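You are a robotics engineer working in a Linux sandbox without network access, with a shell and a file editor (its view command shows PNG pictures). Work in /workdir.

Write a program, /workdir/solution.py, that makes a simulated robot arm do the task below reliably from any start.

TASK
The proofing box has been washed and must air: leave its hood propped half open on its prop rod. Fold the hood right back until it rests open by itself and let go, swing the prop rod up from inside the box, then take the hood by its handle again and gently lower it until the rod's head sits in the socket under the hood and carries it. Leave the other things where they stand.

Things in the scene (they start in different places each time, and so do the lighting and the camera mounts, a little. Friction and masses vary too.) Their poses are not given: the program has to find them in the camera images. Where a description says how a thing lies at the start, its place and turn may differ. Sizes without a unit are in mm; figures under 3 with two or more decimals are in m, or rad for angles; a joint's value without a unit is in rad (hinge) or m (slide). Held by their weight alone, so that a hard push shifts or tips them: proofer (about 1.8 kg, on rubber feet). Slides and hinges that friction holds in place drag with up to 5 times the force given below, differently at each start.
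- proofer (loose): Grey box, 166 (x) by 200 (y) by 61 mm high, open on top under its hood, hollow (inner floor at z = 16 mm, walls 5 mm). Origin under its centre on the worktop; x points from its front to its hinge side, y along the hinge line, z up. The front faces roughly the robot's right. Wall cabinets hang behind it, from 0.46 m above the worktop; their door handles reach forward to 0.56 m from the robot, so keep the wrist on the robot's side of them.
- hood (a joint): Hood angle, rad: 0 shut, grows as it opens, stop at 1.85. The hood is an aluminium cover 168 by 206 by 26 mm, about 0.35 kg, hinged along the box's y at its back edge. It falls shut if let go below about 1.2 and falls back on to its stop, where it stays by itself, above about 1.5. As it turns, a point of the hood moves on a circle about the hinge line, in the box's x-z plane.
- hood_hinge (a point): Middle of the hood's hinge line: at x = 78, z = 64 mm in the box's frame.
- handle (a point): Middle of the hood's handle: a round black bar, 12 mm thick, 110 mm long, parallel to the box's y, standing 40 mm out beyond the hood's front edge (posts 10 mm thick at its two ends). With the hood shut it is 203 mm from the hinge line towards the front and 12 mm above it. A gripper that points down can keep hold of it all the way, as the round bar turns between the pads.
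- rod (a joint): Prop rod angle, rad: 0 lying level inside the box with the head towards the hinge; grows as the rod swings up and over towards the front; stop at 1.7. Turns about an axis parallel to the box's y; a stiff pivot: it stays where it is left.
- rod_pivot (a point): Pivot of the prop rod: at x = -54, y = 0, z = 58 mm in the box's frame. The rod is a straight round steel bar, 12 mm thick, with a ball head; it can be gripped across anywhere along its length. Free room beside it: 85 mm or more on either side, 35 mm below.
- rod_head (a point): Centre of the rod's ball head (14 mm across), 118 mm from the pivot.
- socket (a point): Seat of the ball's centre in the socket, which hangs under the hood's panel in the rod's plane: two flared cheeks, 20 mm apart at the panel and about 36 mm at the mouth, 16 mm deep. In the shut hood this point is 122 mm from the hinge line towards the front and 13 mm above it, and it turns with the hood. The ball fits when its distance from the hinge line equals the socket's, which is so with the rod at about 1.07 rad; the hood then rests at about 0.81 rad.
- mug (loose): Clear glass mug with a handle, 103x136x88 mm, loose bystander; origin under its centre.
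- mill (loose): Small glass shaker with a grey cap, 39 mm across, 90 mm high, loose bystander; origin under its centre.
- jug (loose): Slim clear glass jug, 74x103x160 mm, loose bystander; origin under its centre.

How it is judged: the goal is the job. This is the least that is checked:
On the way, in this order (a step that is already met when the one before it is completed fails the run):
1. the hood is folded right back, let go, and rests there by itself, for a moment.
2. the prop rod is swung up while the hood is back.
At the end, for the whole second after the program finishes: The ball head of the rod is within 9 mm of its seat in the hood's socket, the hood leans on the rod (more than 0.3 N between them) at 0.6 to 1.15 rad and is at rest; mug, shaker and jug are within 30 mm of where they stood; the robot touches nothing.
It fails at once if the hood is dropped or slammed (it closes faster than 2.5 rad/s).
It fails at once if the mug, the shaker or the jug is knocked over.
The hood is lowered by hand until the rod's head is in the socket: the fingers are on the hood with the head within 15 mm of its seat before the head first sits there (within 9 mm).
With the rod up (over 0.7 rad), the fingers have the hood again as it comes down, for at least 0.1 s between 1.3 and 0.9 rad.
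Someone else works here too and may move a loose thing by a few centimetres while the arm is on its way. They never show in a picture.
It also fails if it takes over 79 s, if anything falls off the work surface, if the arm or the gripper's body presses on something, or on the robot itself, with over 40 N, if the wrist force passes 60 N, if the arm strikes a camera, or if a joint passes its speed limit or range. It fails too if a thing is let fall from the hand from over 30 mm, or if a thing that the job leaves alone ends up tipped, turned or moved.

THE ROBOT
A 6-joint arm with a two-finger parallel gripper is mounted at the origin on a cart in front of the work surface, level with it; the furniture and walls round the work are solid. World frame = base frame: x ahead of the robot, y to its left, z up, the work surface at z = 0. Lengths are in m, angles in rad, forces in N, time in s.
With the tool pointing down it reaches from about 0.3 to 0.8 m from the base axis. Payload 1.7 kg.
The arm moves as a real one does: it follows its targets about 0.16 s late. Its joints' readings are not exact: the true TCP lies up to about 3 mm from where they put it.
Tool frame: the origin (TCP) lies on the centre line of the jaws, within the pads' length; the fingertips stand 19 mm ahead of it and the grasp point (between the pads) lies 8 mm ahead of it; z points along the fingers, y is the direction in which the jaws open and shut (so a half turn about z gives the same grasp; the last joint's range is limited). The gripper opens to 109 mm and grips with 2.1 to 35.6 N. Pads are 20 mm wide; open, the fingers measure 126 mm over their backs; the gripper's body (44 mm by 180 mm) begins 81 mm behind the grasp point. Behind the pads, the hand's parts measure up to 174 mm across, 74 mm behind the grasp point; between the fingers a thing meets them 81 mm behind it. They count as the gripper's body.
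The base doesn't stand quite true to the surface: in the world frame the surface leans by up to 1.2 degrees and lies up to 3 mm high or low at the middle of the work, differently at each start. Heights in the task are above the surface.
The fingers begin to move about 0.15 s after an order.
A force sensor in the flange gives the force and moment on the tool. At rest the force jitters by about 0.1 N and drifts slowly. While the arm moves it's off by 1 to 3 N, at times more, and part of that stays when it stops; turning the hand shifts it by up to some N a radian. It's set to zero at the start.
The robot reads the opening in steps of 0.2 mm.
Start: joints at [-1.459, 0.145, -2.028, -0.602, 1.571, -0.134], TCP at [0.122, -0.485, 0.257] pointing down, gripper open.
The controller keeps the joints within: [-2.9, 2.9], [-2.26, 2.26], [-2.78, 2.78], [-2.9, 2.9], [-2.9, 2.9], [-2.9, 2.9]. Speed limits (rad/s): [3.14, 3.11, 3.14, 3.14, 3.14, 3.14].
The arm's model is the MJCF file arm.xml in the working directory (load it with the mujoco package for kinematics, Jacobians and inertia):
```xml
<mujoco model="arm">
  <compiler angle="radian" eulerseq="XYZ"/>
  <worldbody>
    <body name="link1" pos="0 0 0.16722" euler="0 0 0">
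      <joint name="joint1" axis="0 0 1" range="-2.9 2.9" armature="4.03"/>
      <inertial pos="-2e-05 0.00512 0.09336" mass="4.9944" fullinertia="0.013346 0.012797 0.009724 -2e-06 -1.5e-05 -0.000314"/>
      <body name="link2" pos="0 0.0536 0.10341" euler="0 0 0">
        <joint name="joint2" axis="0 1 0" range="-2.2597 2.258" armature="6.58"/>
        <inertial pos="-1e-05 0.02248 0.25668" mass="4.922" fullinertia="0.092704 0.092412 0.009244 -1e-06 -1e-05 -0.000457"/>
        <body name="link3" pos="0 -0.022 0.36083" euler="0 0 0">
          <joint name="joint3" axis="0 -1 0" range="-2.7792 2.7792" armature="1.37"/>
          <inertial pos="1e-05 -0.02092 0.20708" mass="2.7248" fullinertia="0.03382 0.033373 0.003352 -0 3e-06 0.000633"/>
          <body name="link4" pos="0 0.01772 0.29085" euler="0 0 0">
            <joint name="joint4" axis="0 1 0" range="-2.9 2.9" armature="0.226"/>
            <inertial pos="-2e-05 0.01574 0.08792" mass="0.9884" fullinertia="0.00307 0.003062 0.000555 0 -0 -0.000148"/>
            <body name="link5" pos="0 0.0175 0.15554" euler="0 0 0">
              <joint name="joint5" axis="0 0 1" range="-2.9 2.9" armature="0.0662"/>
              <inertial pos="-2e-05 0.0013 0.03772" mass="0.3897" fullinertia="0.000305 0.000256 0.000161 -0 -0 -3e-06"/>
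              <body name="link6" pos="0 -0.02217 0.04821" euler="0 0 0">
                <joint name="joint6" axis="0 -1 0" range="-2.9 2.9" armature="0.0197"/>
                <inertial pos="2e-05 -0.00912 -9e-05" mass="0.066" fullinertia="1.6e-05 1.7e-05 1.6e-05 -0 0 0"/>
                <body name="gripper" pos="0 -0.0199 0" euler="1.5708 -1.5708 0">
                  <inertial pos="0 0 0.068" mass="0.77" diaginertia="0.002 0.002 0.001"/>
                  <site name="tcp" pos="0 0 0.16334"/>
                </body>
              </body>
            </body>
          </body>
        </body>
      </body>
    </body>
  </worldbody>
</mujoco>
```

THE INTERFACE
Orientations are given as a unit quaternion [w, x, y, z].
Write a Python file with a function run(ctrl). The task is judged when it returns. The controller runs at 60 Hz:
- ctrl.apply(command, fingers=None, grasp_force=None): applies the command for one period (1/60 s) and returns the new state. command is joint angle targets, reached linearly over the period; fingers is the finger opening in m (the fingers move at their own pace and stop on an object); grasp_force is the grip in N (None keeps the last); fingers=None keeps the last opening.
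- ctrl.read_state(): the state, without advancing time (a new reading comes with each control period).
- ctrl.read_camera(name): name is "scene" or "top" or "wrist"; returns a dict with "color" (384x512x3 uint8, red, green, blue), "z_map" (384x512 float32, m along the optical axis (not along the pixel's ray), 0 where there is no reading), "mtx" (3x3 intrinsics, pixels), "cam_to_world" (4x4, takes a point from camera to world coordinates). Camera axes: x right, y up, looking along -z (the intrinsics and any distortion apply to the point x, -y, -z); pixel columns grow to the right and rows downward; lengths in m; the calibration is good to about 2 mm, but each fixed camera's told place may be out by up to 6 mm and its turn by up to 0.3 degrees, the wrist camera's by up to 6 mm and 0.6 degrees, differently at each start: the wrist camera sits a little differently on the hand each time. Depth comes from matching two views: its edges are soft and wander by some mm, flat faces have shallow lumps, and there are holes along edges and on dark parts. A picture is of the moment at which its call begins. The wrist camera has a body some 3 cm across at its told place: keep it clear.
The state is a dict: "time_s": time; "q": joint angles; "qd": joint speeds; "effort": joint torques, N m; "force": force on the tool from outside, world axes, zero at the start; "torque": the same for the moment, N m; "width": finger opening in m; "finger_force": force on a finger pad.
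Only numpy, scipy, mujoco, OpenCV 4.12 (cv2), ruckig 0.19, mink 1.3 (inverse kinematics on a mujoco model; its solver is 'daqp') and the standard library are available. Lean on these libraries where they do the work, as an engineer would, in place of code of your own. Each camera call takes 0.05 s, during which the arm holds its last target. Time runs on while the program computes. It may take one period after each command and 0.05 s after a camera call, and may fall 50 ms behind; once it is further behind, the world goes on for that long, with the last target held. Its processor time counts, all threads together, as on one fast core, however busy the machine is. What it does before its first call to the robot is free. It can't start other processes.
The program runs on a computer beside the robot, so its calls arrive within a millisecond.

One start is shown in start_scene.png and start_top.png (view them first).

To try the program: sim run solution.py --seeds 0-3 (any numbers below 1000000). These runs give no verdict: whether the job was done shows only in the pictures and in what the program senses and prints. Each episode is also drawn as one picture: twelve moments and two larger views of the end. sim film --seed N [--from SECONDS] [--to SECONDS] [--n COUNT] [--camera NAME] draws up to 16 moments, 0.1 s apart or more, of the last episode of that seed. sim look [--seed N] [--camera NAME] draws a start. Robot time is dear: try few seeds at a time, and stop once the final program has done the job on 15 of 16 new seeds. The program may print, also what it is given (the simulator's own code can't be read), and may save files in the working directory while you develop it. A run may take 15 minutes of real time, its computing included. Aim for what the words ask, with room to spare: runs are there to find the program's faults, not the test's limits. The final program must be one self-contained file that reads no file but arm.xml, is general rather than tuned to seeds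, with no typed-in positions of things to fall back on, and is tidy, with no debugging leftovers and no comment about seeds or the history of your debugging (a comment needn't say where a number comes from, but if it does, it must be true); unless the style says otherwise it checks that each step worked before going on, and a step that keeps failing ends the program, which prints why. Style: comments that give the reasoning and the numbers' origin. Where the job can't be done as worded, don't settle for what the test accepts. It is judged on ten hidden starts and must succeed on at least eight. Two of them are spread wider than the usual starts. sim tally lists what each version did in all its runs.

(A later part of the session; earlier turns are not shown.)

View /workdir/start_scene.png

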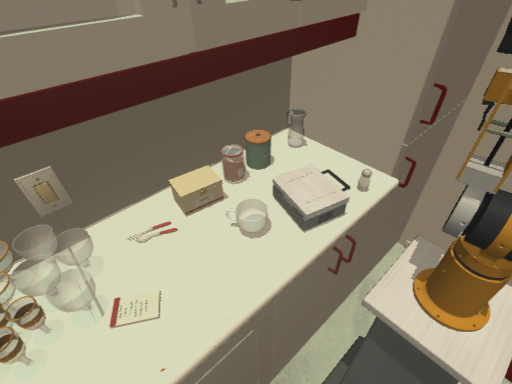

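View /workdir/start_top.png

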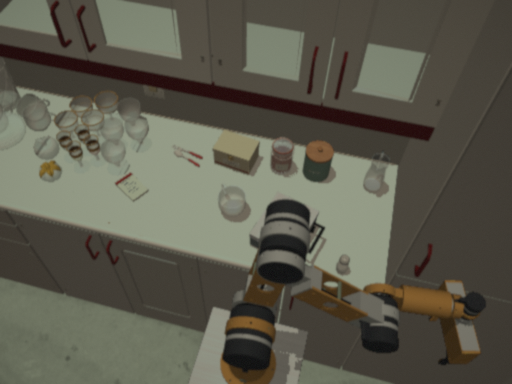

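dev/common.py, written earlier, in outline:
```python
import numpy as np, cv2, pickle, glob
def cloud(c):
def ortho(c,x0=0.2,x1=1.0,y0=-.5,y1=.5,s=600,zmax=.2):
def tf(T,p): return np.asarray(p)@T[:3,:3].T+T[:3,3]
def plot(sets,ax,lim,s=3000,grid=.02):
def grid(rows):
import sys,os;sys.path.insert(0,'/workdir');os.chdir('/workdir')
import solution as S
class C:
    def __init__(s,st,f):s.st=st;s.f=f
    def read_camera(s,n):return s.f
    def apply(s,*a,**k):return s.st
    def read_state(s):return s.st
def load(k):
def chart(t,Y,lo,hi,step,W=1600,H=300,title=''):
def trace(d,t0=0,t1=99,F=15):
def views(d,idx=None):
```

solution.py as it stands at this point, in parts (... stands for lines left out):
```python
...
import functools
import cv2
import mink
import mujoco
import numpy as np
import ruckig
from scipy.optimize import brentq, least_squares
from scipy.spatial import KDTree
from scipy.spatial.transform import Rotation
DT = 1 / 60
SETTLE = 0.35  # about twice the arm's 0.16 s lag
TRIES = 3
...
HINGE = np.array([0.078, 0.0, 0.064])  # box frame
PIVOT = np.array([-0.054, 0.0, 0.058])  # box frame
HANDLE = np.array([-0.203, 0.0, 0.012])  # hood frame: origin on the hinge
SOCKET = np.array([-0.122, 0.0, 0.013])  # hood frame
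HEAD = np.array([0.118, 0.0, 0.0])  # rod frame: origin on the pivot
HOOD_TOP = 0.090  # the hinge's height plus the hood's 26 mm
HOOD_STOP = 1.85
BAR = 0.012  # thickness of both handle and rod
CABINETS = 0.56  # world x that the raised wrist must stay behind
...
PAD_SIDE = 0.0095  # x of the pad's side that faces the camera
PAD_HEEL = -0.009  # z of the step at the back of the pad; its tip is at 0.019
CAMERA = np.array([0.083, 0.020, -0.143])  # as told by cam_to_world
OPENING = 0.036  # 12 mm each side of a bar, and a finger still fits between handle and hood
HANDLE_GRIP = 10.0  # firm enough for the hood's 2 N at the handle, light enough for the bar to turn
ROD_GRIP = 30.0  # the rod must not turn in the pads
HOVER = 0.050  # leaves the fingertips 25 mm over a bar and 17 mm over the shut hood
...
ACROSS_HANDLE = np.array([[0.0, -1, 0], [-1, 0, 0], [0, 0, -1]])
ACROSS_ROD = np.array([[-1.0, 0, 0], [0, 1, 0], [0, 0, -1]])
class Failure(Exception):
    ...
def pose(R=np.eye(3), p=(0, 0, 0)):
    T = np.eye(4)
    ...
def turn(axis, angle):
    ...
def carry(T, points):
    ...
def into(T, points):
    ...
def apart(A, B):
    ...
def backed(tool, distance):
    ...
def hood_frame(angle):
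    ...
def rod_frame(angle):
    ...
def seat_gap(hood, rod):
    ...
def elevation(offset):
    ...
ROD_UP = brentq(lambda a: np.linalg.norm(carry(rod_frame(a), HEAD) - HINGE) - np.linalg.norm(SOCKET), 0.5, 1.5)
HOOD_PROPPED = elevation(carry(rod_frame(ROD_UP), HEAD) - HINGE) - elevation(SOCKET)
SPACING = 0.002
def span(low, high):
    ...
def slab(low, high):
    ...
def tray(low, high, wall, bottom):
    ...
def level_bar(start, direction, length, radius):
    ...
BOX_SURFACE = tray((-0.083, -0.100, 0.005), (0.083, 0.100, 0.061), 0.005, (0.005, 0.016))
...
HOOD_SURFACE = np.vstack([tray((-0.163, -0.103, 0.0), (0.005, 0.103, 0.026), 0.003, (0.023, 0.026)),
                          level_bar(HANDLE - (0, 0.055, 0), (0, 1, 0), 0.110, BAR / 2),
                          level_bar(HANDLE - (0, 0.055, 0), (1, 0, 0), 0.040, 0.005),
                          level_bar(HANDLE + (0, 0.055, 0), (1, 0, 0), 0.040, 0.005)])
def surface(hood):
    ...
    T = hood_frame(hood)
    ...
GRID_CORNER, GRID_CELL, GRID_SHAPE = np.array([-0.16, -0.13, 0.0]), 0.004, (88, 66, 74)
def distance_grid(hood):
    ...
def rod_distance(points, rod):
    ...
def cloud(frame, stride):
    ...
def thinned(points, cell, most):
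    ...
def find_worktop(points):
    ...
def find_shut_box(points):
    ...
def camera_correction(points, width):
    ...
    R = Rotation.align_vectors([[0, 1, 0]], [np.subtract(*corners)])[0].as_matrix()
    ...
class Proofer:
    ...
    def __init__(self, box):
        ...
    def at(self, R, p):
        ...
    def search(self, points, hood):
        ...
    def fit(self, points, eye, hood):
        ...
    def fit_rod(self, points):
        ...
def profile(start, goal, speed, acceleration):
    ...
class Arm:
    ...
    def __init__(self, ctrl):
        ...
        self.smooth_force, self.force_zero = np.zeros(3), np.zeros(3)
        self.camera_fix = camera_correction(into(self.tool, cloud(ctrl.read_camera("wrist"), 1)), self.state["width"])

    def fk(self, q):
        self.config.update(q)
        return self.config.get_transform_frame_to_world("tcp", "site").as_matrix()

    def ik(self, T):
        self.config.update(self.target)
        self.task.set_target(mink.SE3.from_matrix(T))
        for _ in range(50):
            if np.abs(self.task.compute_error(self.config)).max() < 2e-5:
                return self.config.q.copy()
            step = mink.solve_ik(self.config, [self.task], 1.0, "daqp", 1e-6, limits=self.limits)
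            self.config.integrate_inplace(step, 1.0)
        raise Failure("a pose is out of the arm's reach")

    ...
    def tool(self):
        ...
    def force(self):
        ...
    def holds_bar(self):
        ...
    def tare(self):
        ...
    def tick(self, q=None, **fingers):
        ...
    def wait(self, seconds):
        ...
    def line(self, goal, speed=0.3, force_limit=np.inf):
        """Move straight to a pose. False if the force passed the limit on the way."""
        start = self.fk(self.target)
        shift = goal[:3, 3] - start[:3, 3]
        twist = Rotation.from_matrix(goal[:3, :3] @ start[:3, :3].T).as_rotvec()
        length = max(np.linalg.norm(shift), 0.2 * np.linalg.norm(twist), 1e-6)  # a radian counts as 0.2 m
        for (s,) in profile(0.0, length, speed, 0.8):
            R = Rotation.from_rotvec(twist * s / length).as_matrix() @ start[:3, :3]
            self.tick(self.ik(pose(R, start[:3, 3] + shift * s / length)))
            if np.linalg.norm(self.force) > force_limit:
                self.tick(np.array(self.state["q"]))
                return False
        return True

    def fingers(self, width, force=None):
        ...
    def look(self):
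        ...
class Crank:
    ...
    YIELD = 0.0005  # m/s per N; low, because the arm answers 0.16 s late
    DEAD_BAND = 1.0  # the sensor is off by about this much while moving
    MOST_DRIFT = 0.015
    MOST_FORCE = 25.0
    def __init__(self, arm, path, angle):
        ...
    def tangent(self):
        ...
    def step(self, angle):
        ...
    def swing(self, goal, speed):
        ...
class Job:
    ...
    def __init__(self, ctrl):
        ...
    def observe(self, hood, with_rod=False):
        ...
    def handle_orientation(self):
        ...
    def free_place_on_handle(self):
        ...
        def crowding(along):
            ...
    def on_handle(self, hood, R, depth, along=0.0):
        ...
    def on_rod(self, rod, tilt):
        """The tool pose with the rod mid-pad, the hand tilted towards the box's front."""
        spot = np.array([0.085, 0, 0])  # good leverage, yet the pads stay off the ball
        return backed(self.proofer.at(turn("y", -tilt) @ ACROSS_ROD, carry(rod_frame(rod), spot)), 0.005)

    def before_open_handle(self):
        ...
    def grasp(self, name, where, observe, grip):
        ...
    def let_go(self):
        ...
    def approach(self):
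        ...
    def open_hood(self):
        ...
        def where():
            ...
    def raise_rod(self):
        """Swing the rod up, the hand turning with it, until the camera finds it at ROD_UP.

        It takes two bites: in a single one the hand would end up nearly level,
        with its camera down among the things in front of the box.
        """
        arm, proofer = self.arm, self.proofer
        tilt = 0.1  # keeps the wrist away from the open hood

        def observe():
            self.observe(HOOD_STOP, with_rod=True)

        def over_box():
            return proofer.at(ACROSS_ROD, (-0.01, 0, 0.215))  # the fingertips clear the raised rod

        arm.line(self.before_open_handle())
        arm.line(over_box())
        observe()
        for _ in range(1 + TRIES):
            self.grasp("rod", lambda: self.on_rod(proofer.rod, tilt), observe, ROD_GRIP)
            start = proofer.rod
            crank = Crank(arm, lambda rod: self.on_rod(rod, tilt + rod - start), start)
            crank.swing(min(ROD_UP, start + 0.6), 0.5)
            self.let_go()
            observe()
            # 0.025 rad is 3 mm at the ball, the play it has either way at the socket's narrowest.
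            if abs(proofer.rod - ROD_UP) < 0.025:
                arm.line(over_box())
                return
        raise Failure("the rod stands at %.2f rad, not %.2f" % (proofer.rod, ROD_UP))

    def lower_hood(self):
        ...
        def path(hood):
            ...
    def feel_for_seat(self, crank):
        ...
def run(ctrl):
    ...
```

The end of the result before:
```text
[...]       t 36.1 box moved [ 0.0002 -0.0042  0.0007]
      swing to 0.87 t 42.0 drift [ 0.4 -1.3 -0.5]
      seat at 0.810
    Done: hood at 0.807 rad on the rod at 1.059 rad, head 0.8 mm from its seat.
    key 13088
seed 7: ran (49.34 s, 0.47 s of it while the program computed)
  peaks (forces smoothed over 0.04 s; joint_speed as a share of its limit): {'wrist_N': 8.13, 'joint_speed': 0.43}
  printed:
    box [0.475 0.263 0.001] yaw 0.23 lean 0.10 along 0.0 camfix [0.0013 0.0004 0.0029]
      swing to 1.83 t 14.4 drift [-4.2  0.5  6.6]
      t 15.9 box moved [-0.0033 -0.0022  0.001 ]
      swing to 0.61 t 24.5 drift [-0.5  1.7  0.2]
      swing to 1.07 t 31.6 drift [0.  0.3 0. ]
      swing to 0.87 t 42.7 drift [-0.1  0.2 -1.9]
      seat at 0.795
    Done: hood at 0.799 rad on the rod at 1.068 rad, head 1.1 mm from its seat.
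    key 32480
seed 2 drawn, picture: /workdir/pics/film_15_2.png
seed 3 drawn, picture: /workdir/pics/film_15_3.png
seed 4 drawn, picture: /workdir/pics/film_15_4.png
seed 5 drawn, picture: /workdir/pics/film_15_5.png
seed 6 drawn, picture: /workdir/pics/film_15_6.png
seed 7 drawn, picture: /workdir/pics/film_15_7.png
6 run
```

```bash
cd /workdir/dev; cat > chk.py <<'E'
from common import *
rows=[]
for k in sys.argv[1:]:
    d=load(k);sc=[f[2] for f in d['frames'] if f[0]=='scene'];a,b=sc[0],sc[-1];eye=a['cam_to_world'][:3,3]
    p0,p1=S.cloud(a,1),S.cloud(b,1);P=S.Proofer(S.find_shut_box(p0));P.fit(p0,eye,0.);P.fit(p0,eye,0.);B0=P.box;ok=P.fit(p1,eye,S.HOOD_PROPPED);P.fit(p1,eye,S.HOOD_PROPPED);D=inv(B0)@P.box
    print(k,ok,'box shift mm',(D[:3,3]*1000).round(1),'yaw deg %.2f hood %.3f'%(np.degrees(np.arctan2(D[1,0],D[0,0])),P.hood))
    W=S.find_worktop(p0[::7]);q=[S.into(W,p) for p in (p0,p1)]
    rows.append(plot([p[(p[:,2]>.02)&(p[:,2]<.17)][:,[1,0,2]]*[-1,1,1] for p in q],(0,1),((-.6,.4),(.28,.88)),620,.1))
cv2.imwrite('pics/o.png',grid([rows[i:i+3] for i in range(0,len(rows),3)]))
E
python chk.py 37352 9612 64200 48384 31543 6522 13088 32480
```

View /workdir/pics/o.png

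```text
37352 False box shift mm [-0.  0.  0.] yaw deg -0.00 hood 0.000
9612 False box shift mm [ 0.  0. -0.] yaw deg 0.00 hood 0.000
64200 False box shift mm [-0.  0.  0.] yaw deg -0.00 hood 0.000
48384 False box shift mm [-0. -0.  0.] yaw deg -0.00 hood 0.000
31543 False box shift mm [0. 0. 0.] yaw deg 0.00 hood 0.000
6522 False box shift mm [-0.  0. -0.] yaw deg -0.00 hood 0.000
13088 False box shift mm [0. 0. 0.] yaw deg -0.00 hood 0.000
32480 False box shift mm [-0.  0.  0.] yaw deg -0.00 hood 0.000
```

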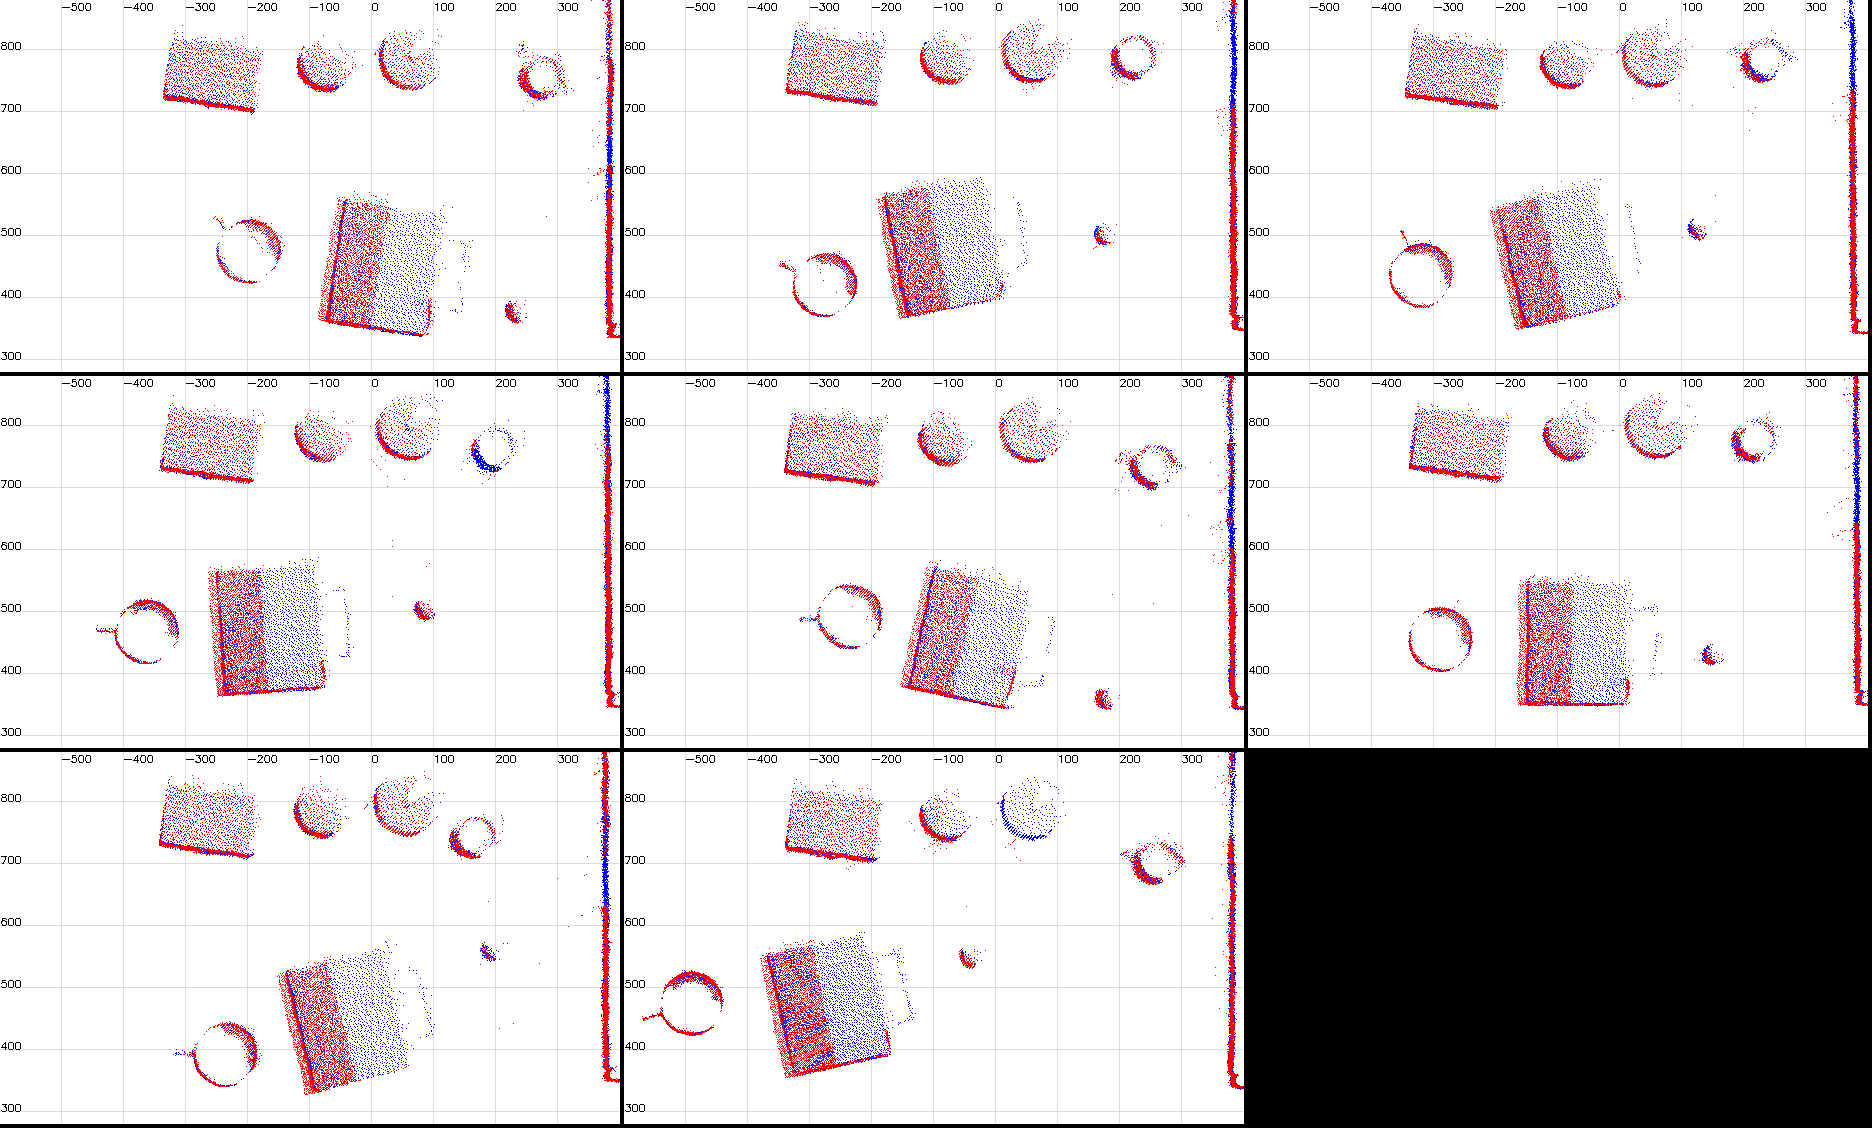

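```bash
cd /workdir/dev; sed -i 's/p0,p1=S.cloud(a,1),S.cloud(b,1);/p0,p1=S.cloud(a,1),S.cloud(b,1);p1=p1[p1[:,2]<.22];/' chk.py; python chk.py 37352 9612 64200 48384 31543 6522 13088 32480
cd ..; sed -i 's/if arm.line(aim, 0.06, force_limit=7.0):  # twice the sensor.s error in motion/# Slowly, since the arm stops late; the limit is about twice the sensor'"'"'s error in motion.\n            if arm.line(aim, 0.04, force_limit=6.0):/' solution.py
cat > dev/inject.py <<'E'

CABINETS=0.49
_o2=Job.observe;_n=[0]
def _inj(s,hood,with_rod=False):
    _n[0]+=1
    if _n[0]==2: print('blind at hover');s.arm.look();return
    _o2(s,hood,with_rod)
    if _n[0]==1: s.proofer.box=s.proofer.box@pose(turn('z',.1),(.03,.015,0))
    if with_rod and not hasattr(s,'did'):
        s.did=1;s.proofer.box=s.proofer.box@pose(turn('z',-.12),(-.02,.025,0))
Job.observe=_inj
E
cat solution.py dev/tail.py dev/inject.py > dev/inj.py; sim run dev/inj.py --seeds 8
```

```text
37352 True box shift mm [0.1 0.2 0.4] yaw deg -0.22 hood 0.798
9612 True box shift mm [-1.1  0.4  2.4] yaw deg -0.21 hood 0.761
64200 True box shift mm [-0.3 -0.1  1.6] yaw deg -0.24 hood 0.769
48384 True box shift mm [ 0.1 -0.7  0.4] yaw deg 0.02 hood 0.784
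31543 True box shift mm [-0.7  0.8  0.3] yaw deg -0.15 hood 0.782
6522 True box shift mm [-0.5  0.3  0.6] yaw deg 0.01 hood 0.784
13088 True box shift mm [0.2 1.8 2.7] yaw deg -0.22 hood 0.756
32480 True box shift mm [-1.4  0.3  2.7] yaw deg -1.02 hood 0.750
seed 8: ran (54.42 s, 0.27 s of it while the program computed)
  peaks (forces smoothed over 0.04 s; joint_speed as a share of its limit): {'wrist_N': 35.5, 'joint_speed': 0.67}
  printed:
    box [ 0.438  0.205 -0.001] yaw 0.25 lean 0.34 along 0.0 camfix [0.0023 0.0011 0.0027]
    blind at hover
    Missed the handle; trying again.
    The handle is not where it was; lining up again.
      swing to 1.83 t 17.9 drift [-2.9  1.4  5.2]
    The rod is not where it was; lining up again.
      swing to 0.63 t 29.2 drift [-0.1 -1.4  0.5]
      swing to 1.07 t 36.7 drift [ 0.  -0.8  0.3]
      swing to 0.87 t 48.2 drift [ 0.4 -1.6  0.1]
      seat at 0.803
    Done: hood at 0.800 rad on the rod at 1.065 rad, head 1.0 mm from its seat.
    key 34807
seed 8 drawn, picture: /workdir/pics/film_16_8.png
1 run
```

```bash
cd /workdir/dev; cat > kin.py <<'E'
from common import *
import itertools,mujoco
d=load(34807);qd=np.array([l[0]['qd'] for l in d['log']]);i,j=np.unravel_index(np.abs(qd).argmax(),qd.shape);print('peak',d['log'][i][0]['time_s'],j,qd[i,j])
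w=[f for f in d['frames'] if f[0]=='wrist'][0]
m=mujoco.MjModel.from_xml_path('arm.xml');D=mujoco.MjData(m)
class F:
    def __init__(s):s.st=dict(w[1]);s.st['force']=np.zeros(3);s.Q=[]
    def read_state(s):return s.st
    def read_camera(s,n):return w[2]
    def apply(s,q,fingers=None,grasp_force=None):
        s.st=dict(s.st,q=q);s.Q.append(q)
        if fingers is not None:s.st['width']=max(fingers,.012)
        return s.st
def obs(s,h,with_rod=False):s.proofer.hood=h;s.view=np.zeros((1,3))
S.Job.observe=obs;S.Job.feel_for_seat=lambda s,c:c.swing(.808,.3)
sw=S.Crank.swing
def swing(s,g,v):
    sw(s,g,v)
    if v==.5:J.proofer.rod=g
S.Crank.swing=swing
for x,y,yaw in itertools.product((.40,.54),(-.1,.35),(-.42,.42)):
    J=S.Job.__new__(S.Job);f=F();J.arm=S.Arm(f);J.proofer=S.Proofer(S.pose(S.turn('z',np.pi/2+yaw),(x,y,0)))
    try: J.approach();n=len(f.Q);J.open_hood();J.raise_rod();J.lower_hood();r='ok'
    except S.Failure as e:r=str(e)
    Q=np.array(f.Q);cam=[];top=[];side=[]
    for q in Q[n-60::4]:
        T=J.arm.fk(q);cam.append(S.carry(T,S.CAMERA));top.append(S.carry(T,np.array([0,0,-.25])));side+=[S.carry(T,np.array([0,k,-.08])) for k in(-.09,.09)]+[cam[-1],top[-1]]
    cam,top,side=map(np.array,(cam,top,side))
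    print(x,y,yaw,r,'lean %.2f'%np.arccos(-J.handle_orientation()[2,2]),'vmax %.2f'%(np.abs(np.diff(Q,axis=0)).max()*60),'|q|max',np.abs(Q).max(0).round(2),'cam x(z>.42) %.3f'%cam[cam[:,2]>.42,0].max(),'wrist x(z>.44) %.3f'%top[top[:,2]>.44,0].max(),'min y %.3f'%side[:,1].min())
E
python kin.py
```

```text
peak 5.2167 3 -2.1137218850686845
0.4 -0.1 -0.42 ok lean 0.00 vmax 1.33 |q|max [1.52 0.65 2.56 1.62 2.24 1.61] cam x(z>.42) 0.527 wrist x(z>.44) 0.459 min y -0.296
0.4 -0.1 0.42 ok lean 0.00 vmax 1.91 |q|max [1.52 0.63 2.56 1.5  1.93 1.  ] cam x(z>.42) 0.465 wrist x(z>.44) 0.433 min y -0.296
0.4 0.35 -0.42 ok lean 0.00 vmax 2.94 |q|max [1.52 1.08 2.53 2.39 2.03 2.6 ] cam x(z>.42) 0.527 wrist x(z>.44) 0.459 min y 0.154
0.4 0.35 0.42 ok lean 0.00 vmax 1.37 |q|max [1.52 0.72 2.45 1.32 2.27 1.76] cam x(z>.42) 0.465 wrist x(z>.44) 0.433 min y 0.129
0.54 -0.1 -0.42 ok lean 0.60 vmax 4.15 |q|max [1.52 1.18 2.47 2.52 2.27 1.7 ] cam x(z>.42) 0.578 wrist x(z>.44) 0.537 min y -0.278
0.54 -0.1 0.42 ok lean 0.60 vmax 2.17 |q|max [1.52 1.   2.58 1.82 2.09 1.  ] cam x(z>.42) 0.535 wrist x(z>.44) 0.575 min y -0.326
0.54 0.35 -0.42 ok lean 0.60 vmax 2.89 |q|max [1.52 1.05 2.45 2.05 2.08 2.47] cam x(z>.42) 0.578 wrist x(z>.44) 0.537 min y 0.117
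0.54 0.35 0.42 ok lean 0.60 vmax 3.39 |q|max [1.52 1.14 2.45 2.12 2.26 1.64] cam x(z>.42) 0.535 wrist x(z>.44) 0.575 min y 0.114
```

```bash
cd /workdir; python - <<'E'
s=open('solution.py').read()
def rep(a,b):
    global s
    assert s.count(a)==1,a
    s=s.replace(a,b)
rep("TRIES = 3\n","JOINT_SPEED = 1.6  # half the joints' limit\nTRIES = 3\n")
rep('''    def ik(self, T):
        self.config.update(self.target)
''','''    def ik(self, T, near=None):
        self.config.update(self.target if near is None else near)
''')
rep('''        for (s,) in profile(0.0, length, speed, 0.8):
            R = Rotation.from_rotvec(twist * s / length).as_matrix() @ start[:3, :3]
            self.tick(self.ik(pose(R, start[:3, 3] + shift * s / length)))
''','''
        def way(s):
            R = Rotation.from_rotvec(twist * s / length).as_matrix() @ start[:3, :3]
            return pose(R, start[:3, 3] + shift * s / length)

        # Try the way in coarse steps first, and slow down if any joint would have to hurry.
        q, step = self.target, length / 6
        for k in range(1, 7):
            q, before = self.ik(way(k * step), q), q
            speed = min(speed, JOINT_SPEED * step / max(np.abs(q - before).max(), 1e-9))
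        for (s,) in profile(0.0, length, speed, 0.8):
            self.tick(self.ik(way(s)))
''')
rep('''        tilt = 0.1  # keeps the wrist away from the open hood
''','''        # An arm that comes in from the hinge side tilts away from the open hood. One that comes in
        # over the front starts tilted the other way, or the swing would dip it towards the shaker.
        base = into(proofer.box, np.zeros(3))
        tilt = np.clip(0.25 * base[0] / np.linalg.norm(base), -0.12, 0.12)
''')
rep("start + 0.6)","start + 0.57)")
rep("the hand tilted towards the box's front","the hand tilted by `tilt` towards the box's front")
open('solution.py','w').write(s)
E
cd dev; python - <<'E'
s=open('kin.py').read()
s=s.replace("cam=[];","cam=[];j4=[];").replace("T=J.arm.fk(q);","T=J.arm.fk(q);j4.append(J.arm.config.data.xpos[4].copy());").replace("'min y %.3f'%side[:,1].min()","'j4 low',min(j4,key=lambda p:p[2]).round(2),'T %.0f'%(len(Q)/60)")
open('kin.py','w').write(s)
E
python kin.py
```

```text
peak 5.2167 3 -2.1137218850686845
0.4 -0.1 -0.42 ok lean 0.00 vmax 1.33 |q|max [1.52 0.64 2.56 1.58 2.09 1.69] cam x(z>.42) 0.527 wrist x(z>.44) 0.459 j4 low [ 0.22 -0.02  0.27] T 38
0.4 -0.1 0.42 ok lean 0.00 vmax 1.55 |q|max [1.52 0.63 2.55 1.46 1.93 1.  ] cam x(z>.42) 0.465 wrist x(z>.44) 0.434 j4 low [ 0.27 -0.12  0.28] T 39
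0.4 0.35 -0.42 ok lean 0.00 vmax 1.58 |q|max [1.52 0.84 2.51 1.94 1.85 2.64] cam x(z>.42) 0.527 wrist x(z>.44) 0.459 j4 low [0.21 0.17 0.22] T 40
0.4 0.35 0.42 ok lean 0.00 vmax 1.37 |q|max [1.52 0.71 2.45 1.28 2.07 1.84] cam x(z>.42) 0.465 wrist x(z>.44) 0.432 j4 low [0.23 0.25 0.27] T 39
0.54 -0.1 -0.42 ok lean 0.60 vmax 1.60 |q|max [1.52 1.18 2.47 2.52 2.08 1.77] cam x(z>.42) 0.578 wrist x(z>.44) 0.540 j4 low [ 0.23 -0.09  0.13] T 39
0.54 -0.1 0.42 ok lean 0.60 vmax 1.56 |q|max [1.52 1.   2.58 1.82 2.09 1.  ] cam x(z>.42) 0.535 wrist x(z>.44) 0.570 j4 low [ 0.32 -0.16  0.18] T 39
0.54 0.35 -0.42 ok lean 0.60 vmax 1.60 |q|max [1.52 1.03 2.45 2.05 1.88 2.52] cam x(z>.42) 0.578 wrist x(z>.44) 0.542 j4 low [0.23 0.18 0.17] T 40
0.54 0.35 0.42 ok lean 0.60 vmax 1.60 |q|max [1.52 1.14 2.45 2.12 2.1  1.69] cam x(z>.42) 0.535 wrist x(z>.44) 0.567 j4 low [0.33 0.13 0.13] T 40
```

```bash
cd /workdir; sed -n 1,480p solution.py; awk 'length>120' solution.py
```

```text
"""Prop the proofing box's hood half open on its rod.

The fixed camera finds the shut box. From then on a model of box, hood and rod
is fitted to the wrist camera's depth before every grasp and after every step.
Hood and rod are moved along their circles with the hand yielding to side
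forces, because the box stands loose. Units are m, rad, N and s.
"""
import functools

import cv2
import mink
import mujoco
import numpy as np
import ruckig
from scipy.optimize import brentq, least_squares
from scipy.spatial import KDTree
from scipy.spatial.transform import Rotation

DT = 1 / 60
SETTLE = 0.35  # about twice the arm's 0.16 s lag
JOINT_SPEED = 1.6  # half the joints' limit
TRIES = 3

# The proofer, from the task's description.
HINGE = np.array([0.078, 0.0, 0.064])  # box frame
PIVOT = np.array([-0.054, 0.0, 0.058])  # box frame
HANDLE = np.array([-0.203, 0.0, 0.012])  # hood frame: origin on the hinge
SOCKET = np.array([-0.122, 0.0, 0.013])  # hood frame
HEAD = np.array([0.118, 0.0, 0.0])  # rod frame: origin on the pivot
HOOD_TOP = 0.090  # the hinge's height plus the hood's 26 mm
HOOD_STOP = 1.85
BAR = 0.012  # thickness of both handle and rod
CABINETS = 0.56  # world x that the raised wrist must stay behind

# The hand, in the tool frame. The pad's figures were measured in wrist depth pictures.
PAD_SIDE = 0.0095  # x of the pad's side that faces the camera
PAD_HEEL = -0.009  # z of the step at the back of the pad; its tip is at 0.019
CAMERA = np.array([0.083, 0.020, -0.143])  # as told by cam_to_world
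OPENING = 0.036  # 12 mm each side of a bar, and a finger still fits between handle and hood
HANDLE_GRIP = 10.0  # firm enough for the hood's 2 N at the handle, light enough for the bar to turn
ROD_GRIP = 30.0  # the rod must not turn in the pads
HOVER = 0.050  # leaves the fingertips 25 mm over a bar and 17 mm over the shut hood

# Hand pointing down, in the box frame. For the handle the jaws close along x,
# with the camera away from the robot; for the rod they close along y, with the
# camera at the box's front, away from the open hood.
ACROSS_HANDLE = np.array([[0.0, -1, 0], [-1, 0, 0], [0, 0, -1]])
ACROSS_ROD = np.array([[-1.0, 0, 0], [0, 1, 0], [0, 0, -1]])


class Failure(Exception):
    """A step could not be done; the message says why."""


# ---------------------------------------------------------------- geometry

def pose(R=np.eye(3), p=(0, 0, 0)):
    T = np.eye(4)
    T[:3, :3], T[:3, 3] = R, p
    return T


def turn(axis, angle):
    return Rotation.from_euler(axis, angle).as_matrix()


def carry(T, points):
    """Points given in frame T, expressed in T's parent."""
    return points @ T[:3, :3].T + T[:3, 3]


def into(T, points):
    """Points given in T's parent, expressed in frame T."""
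    return (points - T[:3, 3]) @ T[:3, :3]


def apart(A, B):
    return np.linalg.norm(A[:3, 3] - B[:3, 3])


def backed(tool, distance):
    """The tool pose drawn back along the fingers."""
    return tool @ pose(p=(0, 0, -distance))


def hood_frame(angle):
    return pose(turn("y", angle), HINGE)


def rod_frame(angle):
    return pose(turn("y", -angle), PIVOT)


def seat_gap(hood, rod):
    """How far the rod's head is from its seat."""
    return np.linalg.norm(carry(hood_frame(hood), SOCKET) - carry(rod_frame(rod), HEAD))


def elevation(offset):
    """The angle of an offset from the hinge, measured as the hood's is."""
    return np.arctan2(offset[2], -offset[0])


# The ball fits when it is as far from the hinge as the socket is: rod 1.07, hood 0.81.
ROD_UP = brentq(lambda a: np.linalg.norm(carry(rod_frame(a), HEAD) - HINGE) - np.linalg.norm(SOCKET), 0.5, 1.5)
HOOD_PROPPED = elevation(carry(rod_frame(ROD_UP), HEAD) - HINGE) - elevation(SOCKET)


# ---------------------- the proofer's surface, as rows of point and normal

SPACING = 0.002


def span(low, high):
    return np.linspace(low, high, round((high - low) / SPACING) + 1)


def slab(low, high):
    """The six faces of a block with these corners."""
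    faces = []
    for axis in range(3):
        for level, sign in ((low[axis], -1), (high[axis], 1)):
            ticks = [[level] if k == axis else span(low[k], high[k]) for k in range(3)]
            points = np.stack(np.meshgrid(*ticks), axis=-1).reshape(-1, 3)
            faces.append(np.c_[points, np.tile(sign * np.eye(3)[axis], (len(points), 1))])
    return np.vstack(faces)


def tray(low, high, wall, bottom):
    """Four walls and a bottom, which spans the heights in `bottom`."""
    (x0, y0, z0), (x1, y1, z1) = low, high
    return np.vstack([slab(low, (x0 + wall, y1, z1)), slab((x1 - wall, y0, z0), high),
                      slab(low, (x1, y0 + wall, z1)), slab((x0, y1 - wall, z0), high),
                      slab((x0, y0, bottom[0]), (x1, y1, bottom[1]))])


def level_bar(start, direction, length, radius):
    """The side of a round bar that runs level along `direction`."""
    around = np.linspace(0, 2 * np.pi, 20, endpoint=False)[:, None]
    normals = np.cos(around) * (0, 0, 1) + np.sin(around) * np.cross(direction, (0, 0, 1))
    return np.vstack([np.c_[start + s * np.array(direction) + radius * normals, normals] for s in span(0, length)])


BOX_SURFACE = tray((-0.083, -0.100, 0.005), (0.083, 0.100, 0.061), 0.005, (0.005, 0.016))
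# The hood's 3 mm sheet was measured in depth pictures of its inside.
HOOD_SURFACE = np.vstack([tray((-0.163, -0.103, 0.0), (0.005, 0.103, 0.026), 0.003, (0.023, 0.026)),
                          level_bar(HANDLE - (0, 0.055, 0), (0, 1, 0), 0.110, BAR / 2),
                          level_bar(HANDLE - (0, 0.055, 0), (1, 0, 0), 0.040, 0.005),
                          level_bar(HANDLE + (0, 0.055, 0), (1, 0, 0), 0.040, 0.005)])


def surface(hood):
    """Points and normals in the box frame, and which of them are the hood's."""
    T = hood_frame(hood)
    points = np.vstack([BOX_SURFACE[:, :3], carry(T, HOOD_SURFACE[:, :3])])
    normals = np.vstack([BOX_SURFACE[:, 3:], HOOD_SURFACE[:, 3:] @ T[:3, :3].T])
    return points, normals, np.arange(len(points)) >= len(BOX_SURFACE)


GRID_CORNER, GRID_CELL, GRID_SHAPE = np.array([-0.16, -0.13, 0.0]), 0.004, (88, 66, 74)


@functools.cache
def distance_grid(hood):
    """The distance to the surface, cut off at 10 mm, in cells round the proofer."""
    cells = np.indices(GRID_SHAPE).reshape(3, -1).T
    distance, _ = KDTree(surface(hood)[0]).query(GRID_CORNER + cells * GRID_CELL, distance_upper_bound=0.010)
    return np.minimum(distance, 0.010)


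def rod_distance(points, rod):
    """Signed distance to the rod's shaft, for points in the box frame that lie beside it."""
    _, y, z = into(rod_frame(rod), points).T
    return np.hypot(y, z) - BAR / 2


# -------------------------------------------------------------- perception

def cloud(frame, stride):
    """World points of a depth picture, less the false ones smeared across depth edges."""
    z, K = frame["z_map"], frame["mtx"]
    around = np.ones((3, 3), np.uint8)
    spread = cv2.dilate(z, around) - cv2.erode(np.where(z > 0, z, z.max()), around)
    v, u = np.multiply(np.nonzero(((z > 0) & (spread < 0.04 * z))[::stride, ::stride]), stride)
    rays = np.c_[(u - K[0, 2]) / K[0, 0], (K[1, 2] - v) / K[1, 1], -np.ones(len(u))]
    return carry(frame["cam_to_world"], rays * z[v, u, None])


def thinned(points, cell, most):
    """At most `most` points, spread evenly so that near surfaces don't outvote far ones."""
    _, first = np.unique(np.round(points / cell).astype(int) @ (1, 1000, 1000000), return_index=True)
    return points[np.random.default_rng(0).permutation(first)[:most]]


def find_worktop(points):
    """The frame of the worktop, which leans a little and lies close to z = 0."""
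    p = points[(points[:, 0] > 0.25) & (np.hypot(*points[:, :2].T) < 0.9)]
    A, plane = np.c_[p[:, :2], np.ones(len(p))], np.zeros(3)
    for tolerance in (0.03, 0.012, 0.006, 0.004):
        on = np.abs(p[:, 2] - A @ plane) < tolerance
        plane = np.linalg.lstsq(A[on], p[on, 2], rcond=None)[0]
    lean = Rotation.align_vectors([[-plane[0], -plane[1], 1]], [[0, 0, 1]])[0]
    return pose(lean.as_matrix(), (0, 0, plane[2]))


def find_shut_box(points):
    """The box's rough pose, or None: a level patch with the shut hood's height and size."""
    cell, reach = 0.004, 0.9
    worktop = find_worktop(points[::7])
    p = into(worktop, points)
    p = p[(np.abs(p[:, 2] - HOOD_TOP) < 0.008) & (np.hypot(*p[:, :2].T) < reach), :2]
    plan = np.zeros((round(2 * reach / cell) + 1,) * 2, np.uint8)
    plan[tuple(np.round((p + reach) / cell).astype(int).T)] = 1
    plan = cv2.morphologyEx(plan, cv2.MORPH_CLOSE, np.ones((3, 3), np.uint8))
    # Opening strips off what is thin: the handle and the mug's rim are about as high.
    plan = cv2.morphologyEx(plan, cv2.MORPH_OPEN, cv2.getStructuringElement(cv2.MORPH_ELLIPSE, (9, 9)))
    count, labels = cv2.connectedComponents(plan)
    for label in range(1, count):
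        centre, sides, degrees = cv2.minAreaRect(np.argwhere(labels == label).astype(np.float32))
        if np.abs(np.sort(sides) * cell - (0.168, 0.206)).max() < 0.025:
            # x runs along the short side; the front faces the robot's right, so x points left.
            yaw = np.radians(degrees + 90 * (sides[0] > sides[1])) % np.pi
            return worktop @ pose(turn("z", yaw), np.r_[np.multiply(centre, cell) - reach, 0])
    return None


def camera_correction(points, width):
    """The tool-frame transform that puts the pads, as the wrist camera sees them, where they are.

    It removes the camera's mounting error (up to 6 mm) close to the fingers,
    where it matters. One corner of each pad is found from three of its faces.
    """
    corners = []
    for side in (1, -1):
        p = points * (1, side, 1)
        x, y, z = p[(np.abs(p - (0, width / 2, 0)) < (0.02, 0.016, 0.025)).all(axis=1)].T
        if len(x) < 200:
            raise Failure("the wrist camera does not show the pads")
        level = (z > -0.003) & (z < 0.010)  # on the pad, whatever the error
        edge = np.percentile(x[level], 90)
        inner = (x < edge - 0.003) & (x > edge - 0.014)
        face = np.median(y[level & inner])
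        flank = np.median(x[level & (y > face + 0.0015) & (y < face + 0.006)])
        heel = np.median(z[inner & (y > face + 0.0008) & (y < face + 0.002) & (z < 0)])
        corners.append((flank, side * face, heel))
    if not np.isfinite(corners).all():
        raise Failure("the pads' corners cannot be made out")
    R = Rotation.align_vectors([[0, 1, 0]], [np.subtract(*corners)])[0].as_matrix()
    return pose(R, (PAD_SIDE, 0, PAD_HEEL) - R @ np.mean(corners, axis=0))


class Proofer:
    """What is known of the proofer: the box's pose and the two joint angles."""

    def __init__(self, box):
        self.box, self.hood, self.rod = box, 0.0, 0.0

    def at(self, R, p):
        """A pose in the box frame, as a world pose."""
        return self.box @ pose(R, p)

    def search(self, points, hood):
        """The best box pose within 60 mm and 0.3 rad of the last: someone may have moved it."""
        p = into(self.box, points)
        p = thinned(p[(np.abs(p[:, :2]) < (0.22, 0.18)).all(axis=1) & (p[:, 2] > 0.025)], 0.006, 700)
        steps = np.linspace(-0.06, 0.06, 17)
        shifts = np.array([(x, y, 0) for x in steps for y in steps])
        best = (np.inf, np.eye(4))
        for yaw in np.linspace(-0.3, 0.3, 9):
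            R = turn("z", yaw)
            cells = np.round(((p @ R)[None] - shifts[:, None] - GRID_CORNER) / GRID_CELL).astype(int)
            cost = distance_grid(hood)[np.ravel_multi_index(cells.T, GRID_SHAPE, mode="clip")].sum(axis=0)
            if cost.min() < best[0]:
                best = (cost.min(), pose(R, R @ shifts[cost.argmin()]))
        return self.box @ best[1]

    def fit(self, points, eye, hood):
        """Fit box and hood to a view from `eye`, the hood expected near `hood`. False if they don't match.

        Point-to-plane ICP. Only faces turned to the camera take part, or the fit
        could settle on the wrong side of a thin wall.
        """
        box = self.search(points, hood)
        p = into(box, points)
        points = thinned(points[(np.abs(p[:, :2]) < (0.19, 0.12)).all(axis=1) & (p[:, 2] > 0.01)], 0.003, 2500)
        if len(points) < 500:
            return False
        model, normals, on_hood = surface(hood)
        facing = np.sum((into(box, eye) - model) * normals, axis=1) > 0
        model, normals, on_hood = model[facing], normals[facing], on_hood[facing]
        tree = KDTree(model, balanced_tree=False)
        # A shut hood stays at 0: its angle could not be told from the box's pitch.
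        on_hood &= hood > 0
        # The scale narrows: first to pull in, then to ignore the rod, the rack and the knobs.
        for scale in np.geomspace(0.005, 0.001, 10):
            p = into(box, points)
            distance, match = tree.query(p, distance_upper_bound=0.015)
            p, match = p[distance < np.inf], match[distance < np.inf]
            # Over a face the miss is along the normal; past its edge, sideways too.
            n, miss = normals[match], p - model[match]
            sideways = miss - n * np.sum(miss * n, axis=1, keepdims=True)
            past_edge = np.linalg.norm(sideways, axis=1) > SPACING
            n[past_edge] = miss[past_edge] / np.linalg.norm(miss[past_edge], axis=1, keepdims=True)
            error = np.sum(miss * n, axis=1) - past_edge * SPACING / 2
            J = np.c_[n, np.cross(p, n), np.cross(p - HINGE, n)[:, 1] * on_hood[match]]
            weighted = J.T / (1 + (error / scale) ** 2) ** 2
            # Shift, turn and hood angle; slight damping holds whatever the view does not pin down.
            x = np.linalg.solve(weighted @ J + np.diag([1.0] * 3 + [0.01] * 4), weighted @ error)
            box = box @ pose(Rotation.from_rotvec(x[3:6]).as_matrix(), x[:3])
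            if abs(x[6]) > 0.001:
                hood += x[6]
                hinged = pose(p=HINGE) @ pose(turn("y", x[6])) @ pose(p=-HINGE)
                model[on_hood], normals[on_hood] = carry(hinged, model[on_hood]), normals[on_hood] @ hinged[:3, :3].T
                tree = KDTree(model, balanced_tree=False)
        # A good fit explains some 80 % of the points or more, to within 2 mm.
        if np.sum(np.abs(error) < 0.002) < 0.55 * len(points):
            return False
        self.box, self.hood = box, hood
        return True

    def fit_rod(self, points):
        """Measure the rod's angle in a view that the box was fitted to. False if it is not seen."""
        p = into(self.box, points)
        radius = np.linalg.norm(p - PIVOT, axis=1)
        # Only the plain shaft: not the pivot's bracket, the ball, or the rack on the box's floor.
        p = p[(np.abs(p[:, 1]) < 0.007) & (radius > 0.035) & (radius < 0.110) & (p[:, 2] > 0.045)]
        angles = np.arange(-0.1, 1.75, 0.02)
        votes = [np.sum(np.abs(rod_distance(p, a)) < 0.003) for a in angles]
        if max(votes) < 30:
            return False
        # The points lie on the rod's upper side, so begin a little low.
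        guess = angles[np.argmax(votes)] - 0.02
        p = p[rod_distance(p, guess) < 0.008]
        self.rod = guess + least_squares(lambda x: rod_distance(p, guess + x[0]), [0.0],
                                         loss="soft_l1", f_scale=0.001, x_scale=0.02).x[0]
        return True


# ------------------------------------------------------------------ motion

def profile(start, goal, speed, acceleration):
    """Jerk-limited set points from rest to rest, one per control period."""
    start, goal = np.atleast_1d(start), np.atleast_1d(goal)
    n = len(start)
    job = ruckig.InputParameter(n)
    job.current_position, job.target_position = list(start), list(goal)
    job.max_velocity, job.max_acceleration, job.max_jerk = [speed] * n, [acceleration] * n, [8 * acceleration] * n
    trajectory = ruckig.Trajectory(n)
    ruckig.Ruckig(n).calculate(job, trajectory)
    for t in np.arange(DT, trajectory.duration + DT, DT):
        yield np.array(trajectory.at_time(min(t, trajectory.duration))[0])


class Arm:
    """Motion, fingers, force sensor and wrist camera."""

    def __init__(self, ctrl):
        model = mujoco.MjModel.from_xml_path("arm.xml")
        self.config = mink.Configuration(model)
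        self.task = mink.FrameTask("tcp", "site", position_cost=1.0, orientation_cost=0.3, lm_damping=1e-3)
        self.limits = [mink.ConfigurationLimit(model)]
        self.ctrl = ctrl
        self.state = ctrl.read_state()
        self.target = np.array(self.state["q"])
        self.smooth_force, self.force_zero = np.zeros(3), np.zeros(3)
        self.camera_fix = camera_correction(into(self.tool, cloud(ctrl.read_camera("wrist"), 1)), self.state["width"])

    def fk(self, q):
        self.config.update(q)
        return self.config.get_transform_frame_to_world("tcp", "site").as_matrix()

    def ik(self, T, near=None):
        self.config.update(self.target if near is None else near)
        self.task.set_target(mink.SE3.from_matrix(T))
        for _ in range(50):
            if np.abs(self.task.compute_error(self.config)).max() < 2e-5:
                return self.config.q.copy()
            step = mink.solve_ik(self.config, [self.task], 1.0, "daqp", 1e-6, limits=self.limits)
            self.config.integrate_inplace(step, 1.0)
        raise Failure("a pose is out of the arm's reach")

    @property
    def tool(self):
        return self.fk(self.state["q"])

    @property
    def force(self):
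        return self.smooth_force - self.force_zero

    @property
    def holds_bar(self):
        return abs(self.state["width"] - BAR) < 0.003

    def tare(self):
        """The sensor's zero shifts as the hand turns, so it is taken anew before each contact."""
        self.force_zero = self.smooth_force.copy()

    def tick(self, q=None, **fingers):
        if q is not None:
            self.target = q
        self.state = self.ctrl.apply(self.target, **fingers)
        self.smooth_force += 0.35 * (self.state["force"] - self.smooth_force)

    def wait(self, seconds):
        for _ in range(round(seconds / DT)):
            self.tick()

    def line(self, goal, speed=0.3, force_limit=np.inf):
        """Move straight to a pose. False if the force passed the limit on the way."""
        start = self.fk(self.target)
        shift = goal[:3, 3] - start[:3, 3]
        twist = Rotation.from_matrix(goal[:3, :3] @ start[:3, :3].T).as_rotvec()
        length = max(np.linalg.norm(shift), 0.2 * np.linalg.norm(twist), 1e-6)  # a radian counts as 0.2 m

        def way(s):
            R = Rotation.from_rotvec(twist * s / length).as_matrix() @ start[:3, :3]
            return pose(R, start[:3, 3] + shift * s / length)

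        # Try the way in coarse steps first, and slow down if any joint would have to hurry.
        q, step = self.target, length / 6
        for k in range(1, 7):
            q, before = self.ik(way(k * step), q), q
            speed = min(speed, JOINT_SPEED * step / max(np.abs(q - before).max(), 1e-9))
        for (s,) in profile(0.0, length, speed, 0.8):
            self.tick(self.ik(way(s)))
            if np.linalg.norm(self.force) > force_limit:
                self.tick(np.array(self.state["q"]))
                return False
        return True

    def fingers(self, width, force=None):
        """Open or close, and wait until the fingers stand still."""
        self.tick(fingers=width, grasp_force=force)
        self.wait(0.25)
        for _ in range(20):
            before = self.state["width"]
            self.wait(0.1)
            if abs(self.state["width"] - before) < 0.0005:
                return

    def look(self):
        """World points from the wrist camera, with the arm at rest and the hand itself left out."""
        self.wait(SETTLE)
        tool = self.tool
        p = carry(self.camera_fix, into(tool, cloud(self.ctrl.read_camera("wrist"), 2)))
        outward = np.abs(p[:, 1]) - self.state["width"] / 2
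        finger = (np.abs(p[:, 0]) < 0.016) & (p[:, 2] < 0.024) & (outward > -0.002) & (outward < 0.018)
        return carry(tool, p[~finger & (p[:, 2] > -0.04)])


class Crank:
    """Moves a gripped bar along its circle; `path` gives the tool pose for a joint angle.

    Arm and hinge are both stiff, so a millimetre's mismatch makes several
    newtons, enough to rock the box. The hand therefore drifts with any force
    across the path.
    """
    YIELD = 0.0005  # m/s per N; low, because the arm answers 0.16 s late
    DEAD_BAND = 1.0  # the sensor is off by about this much while moving
    MOST_DRIFT = 0.015
    MOST_FORCE = 25.0

    def __init__(self, arm, path, angle):
        self.arm, self.path, self.angle = arm, path, angle
        self.drift = np.zeros(3)

    def tangent(self):
        ahead = self.path(self.angle + 0.001)[:3, 3] - self.path(self.angle)[:3, 3]
        return ahead / np.linalg.norm(ahead)

    def step(self, angle):
        self.angle = angle
        force, tangent = self.arm.force, self.tangent()
        across = force - tangent * (force @ tangent)
        size = np.linalg.norm(across)
        if size > self.DEAD_BAND:
            self.drift += self.YIELD * DT * across * (1 - self.DEAD_BAND / size)
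        if not self.arm.holds_bar:
            raise Failure("the bar slipped out of the fingers")
        if np.linalg.norm(force) > self.MOST_FORCE or np.linalg.norm(self.drift) > self.MOST_DRIFT:
```

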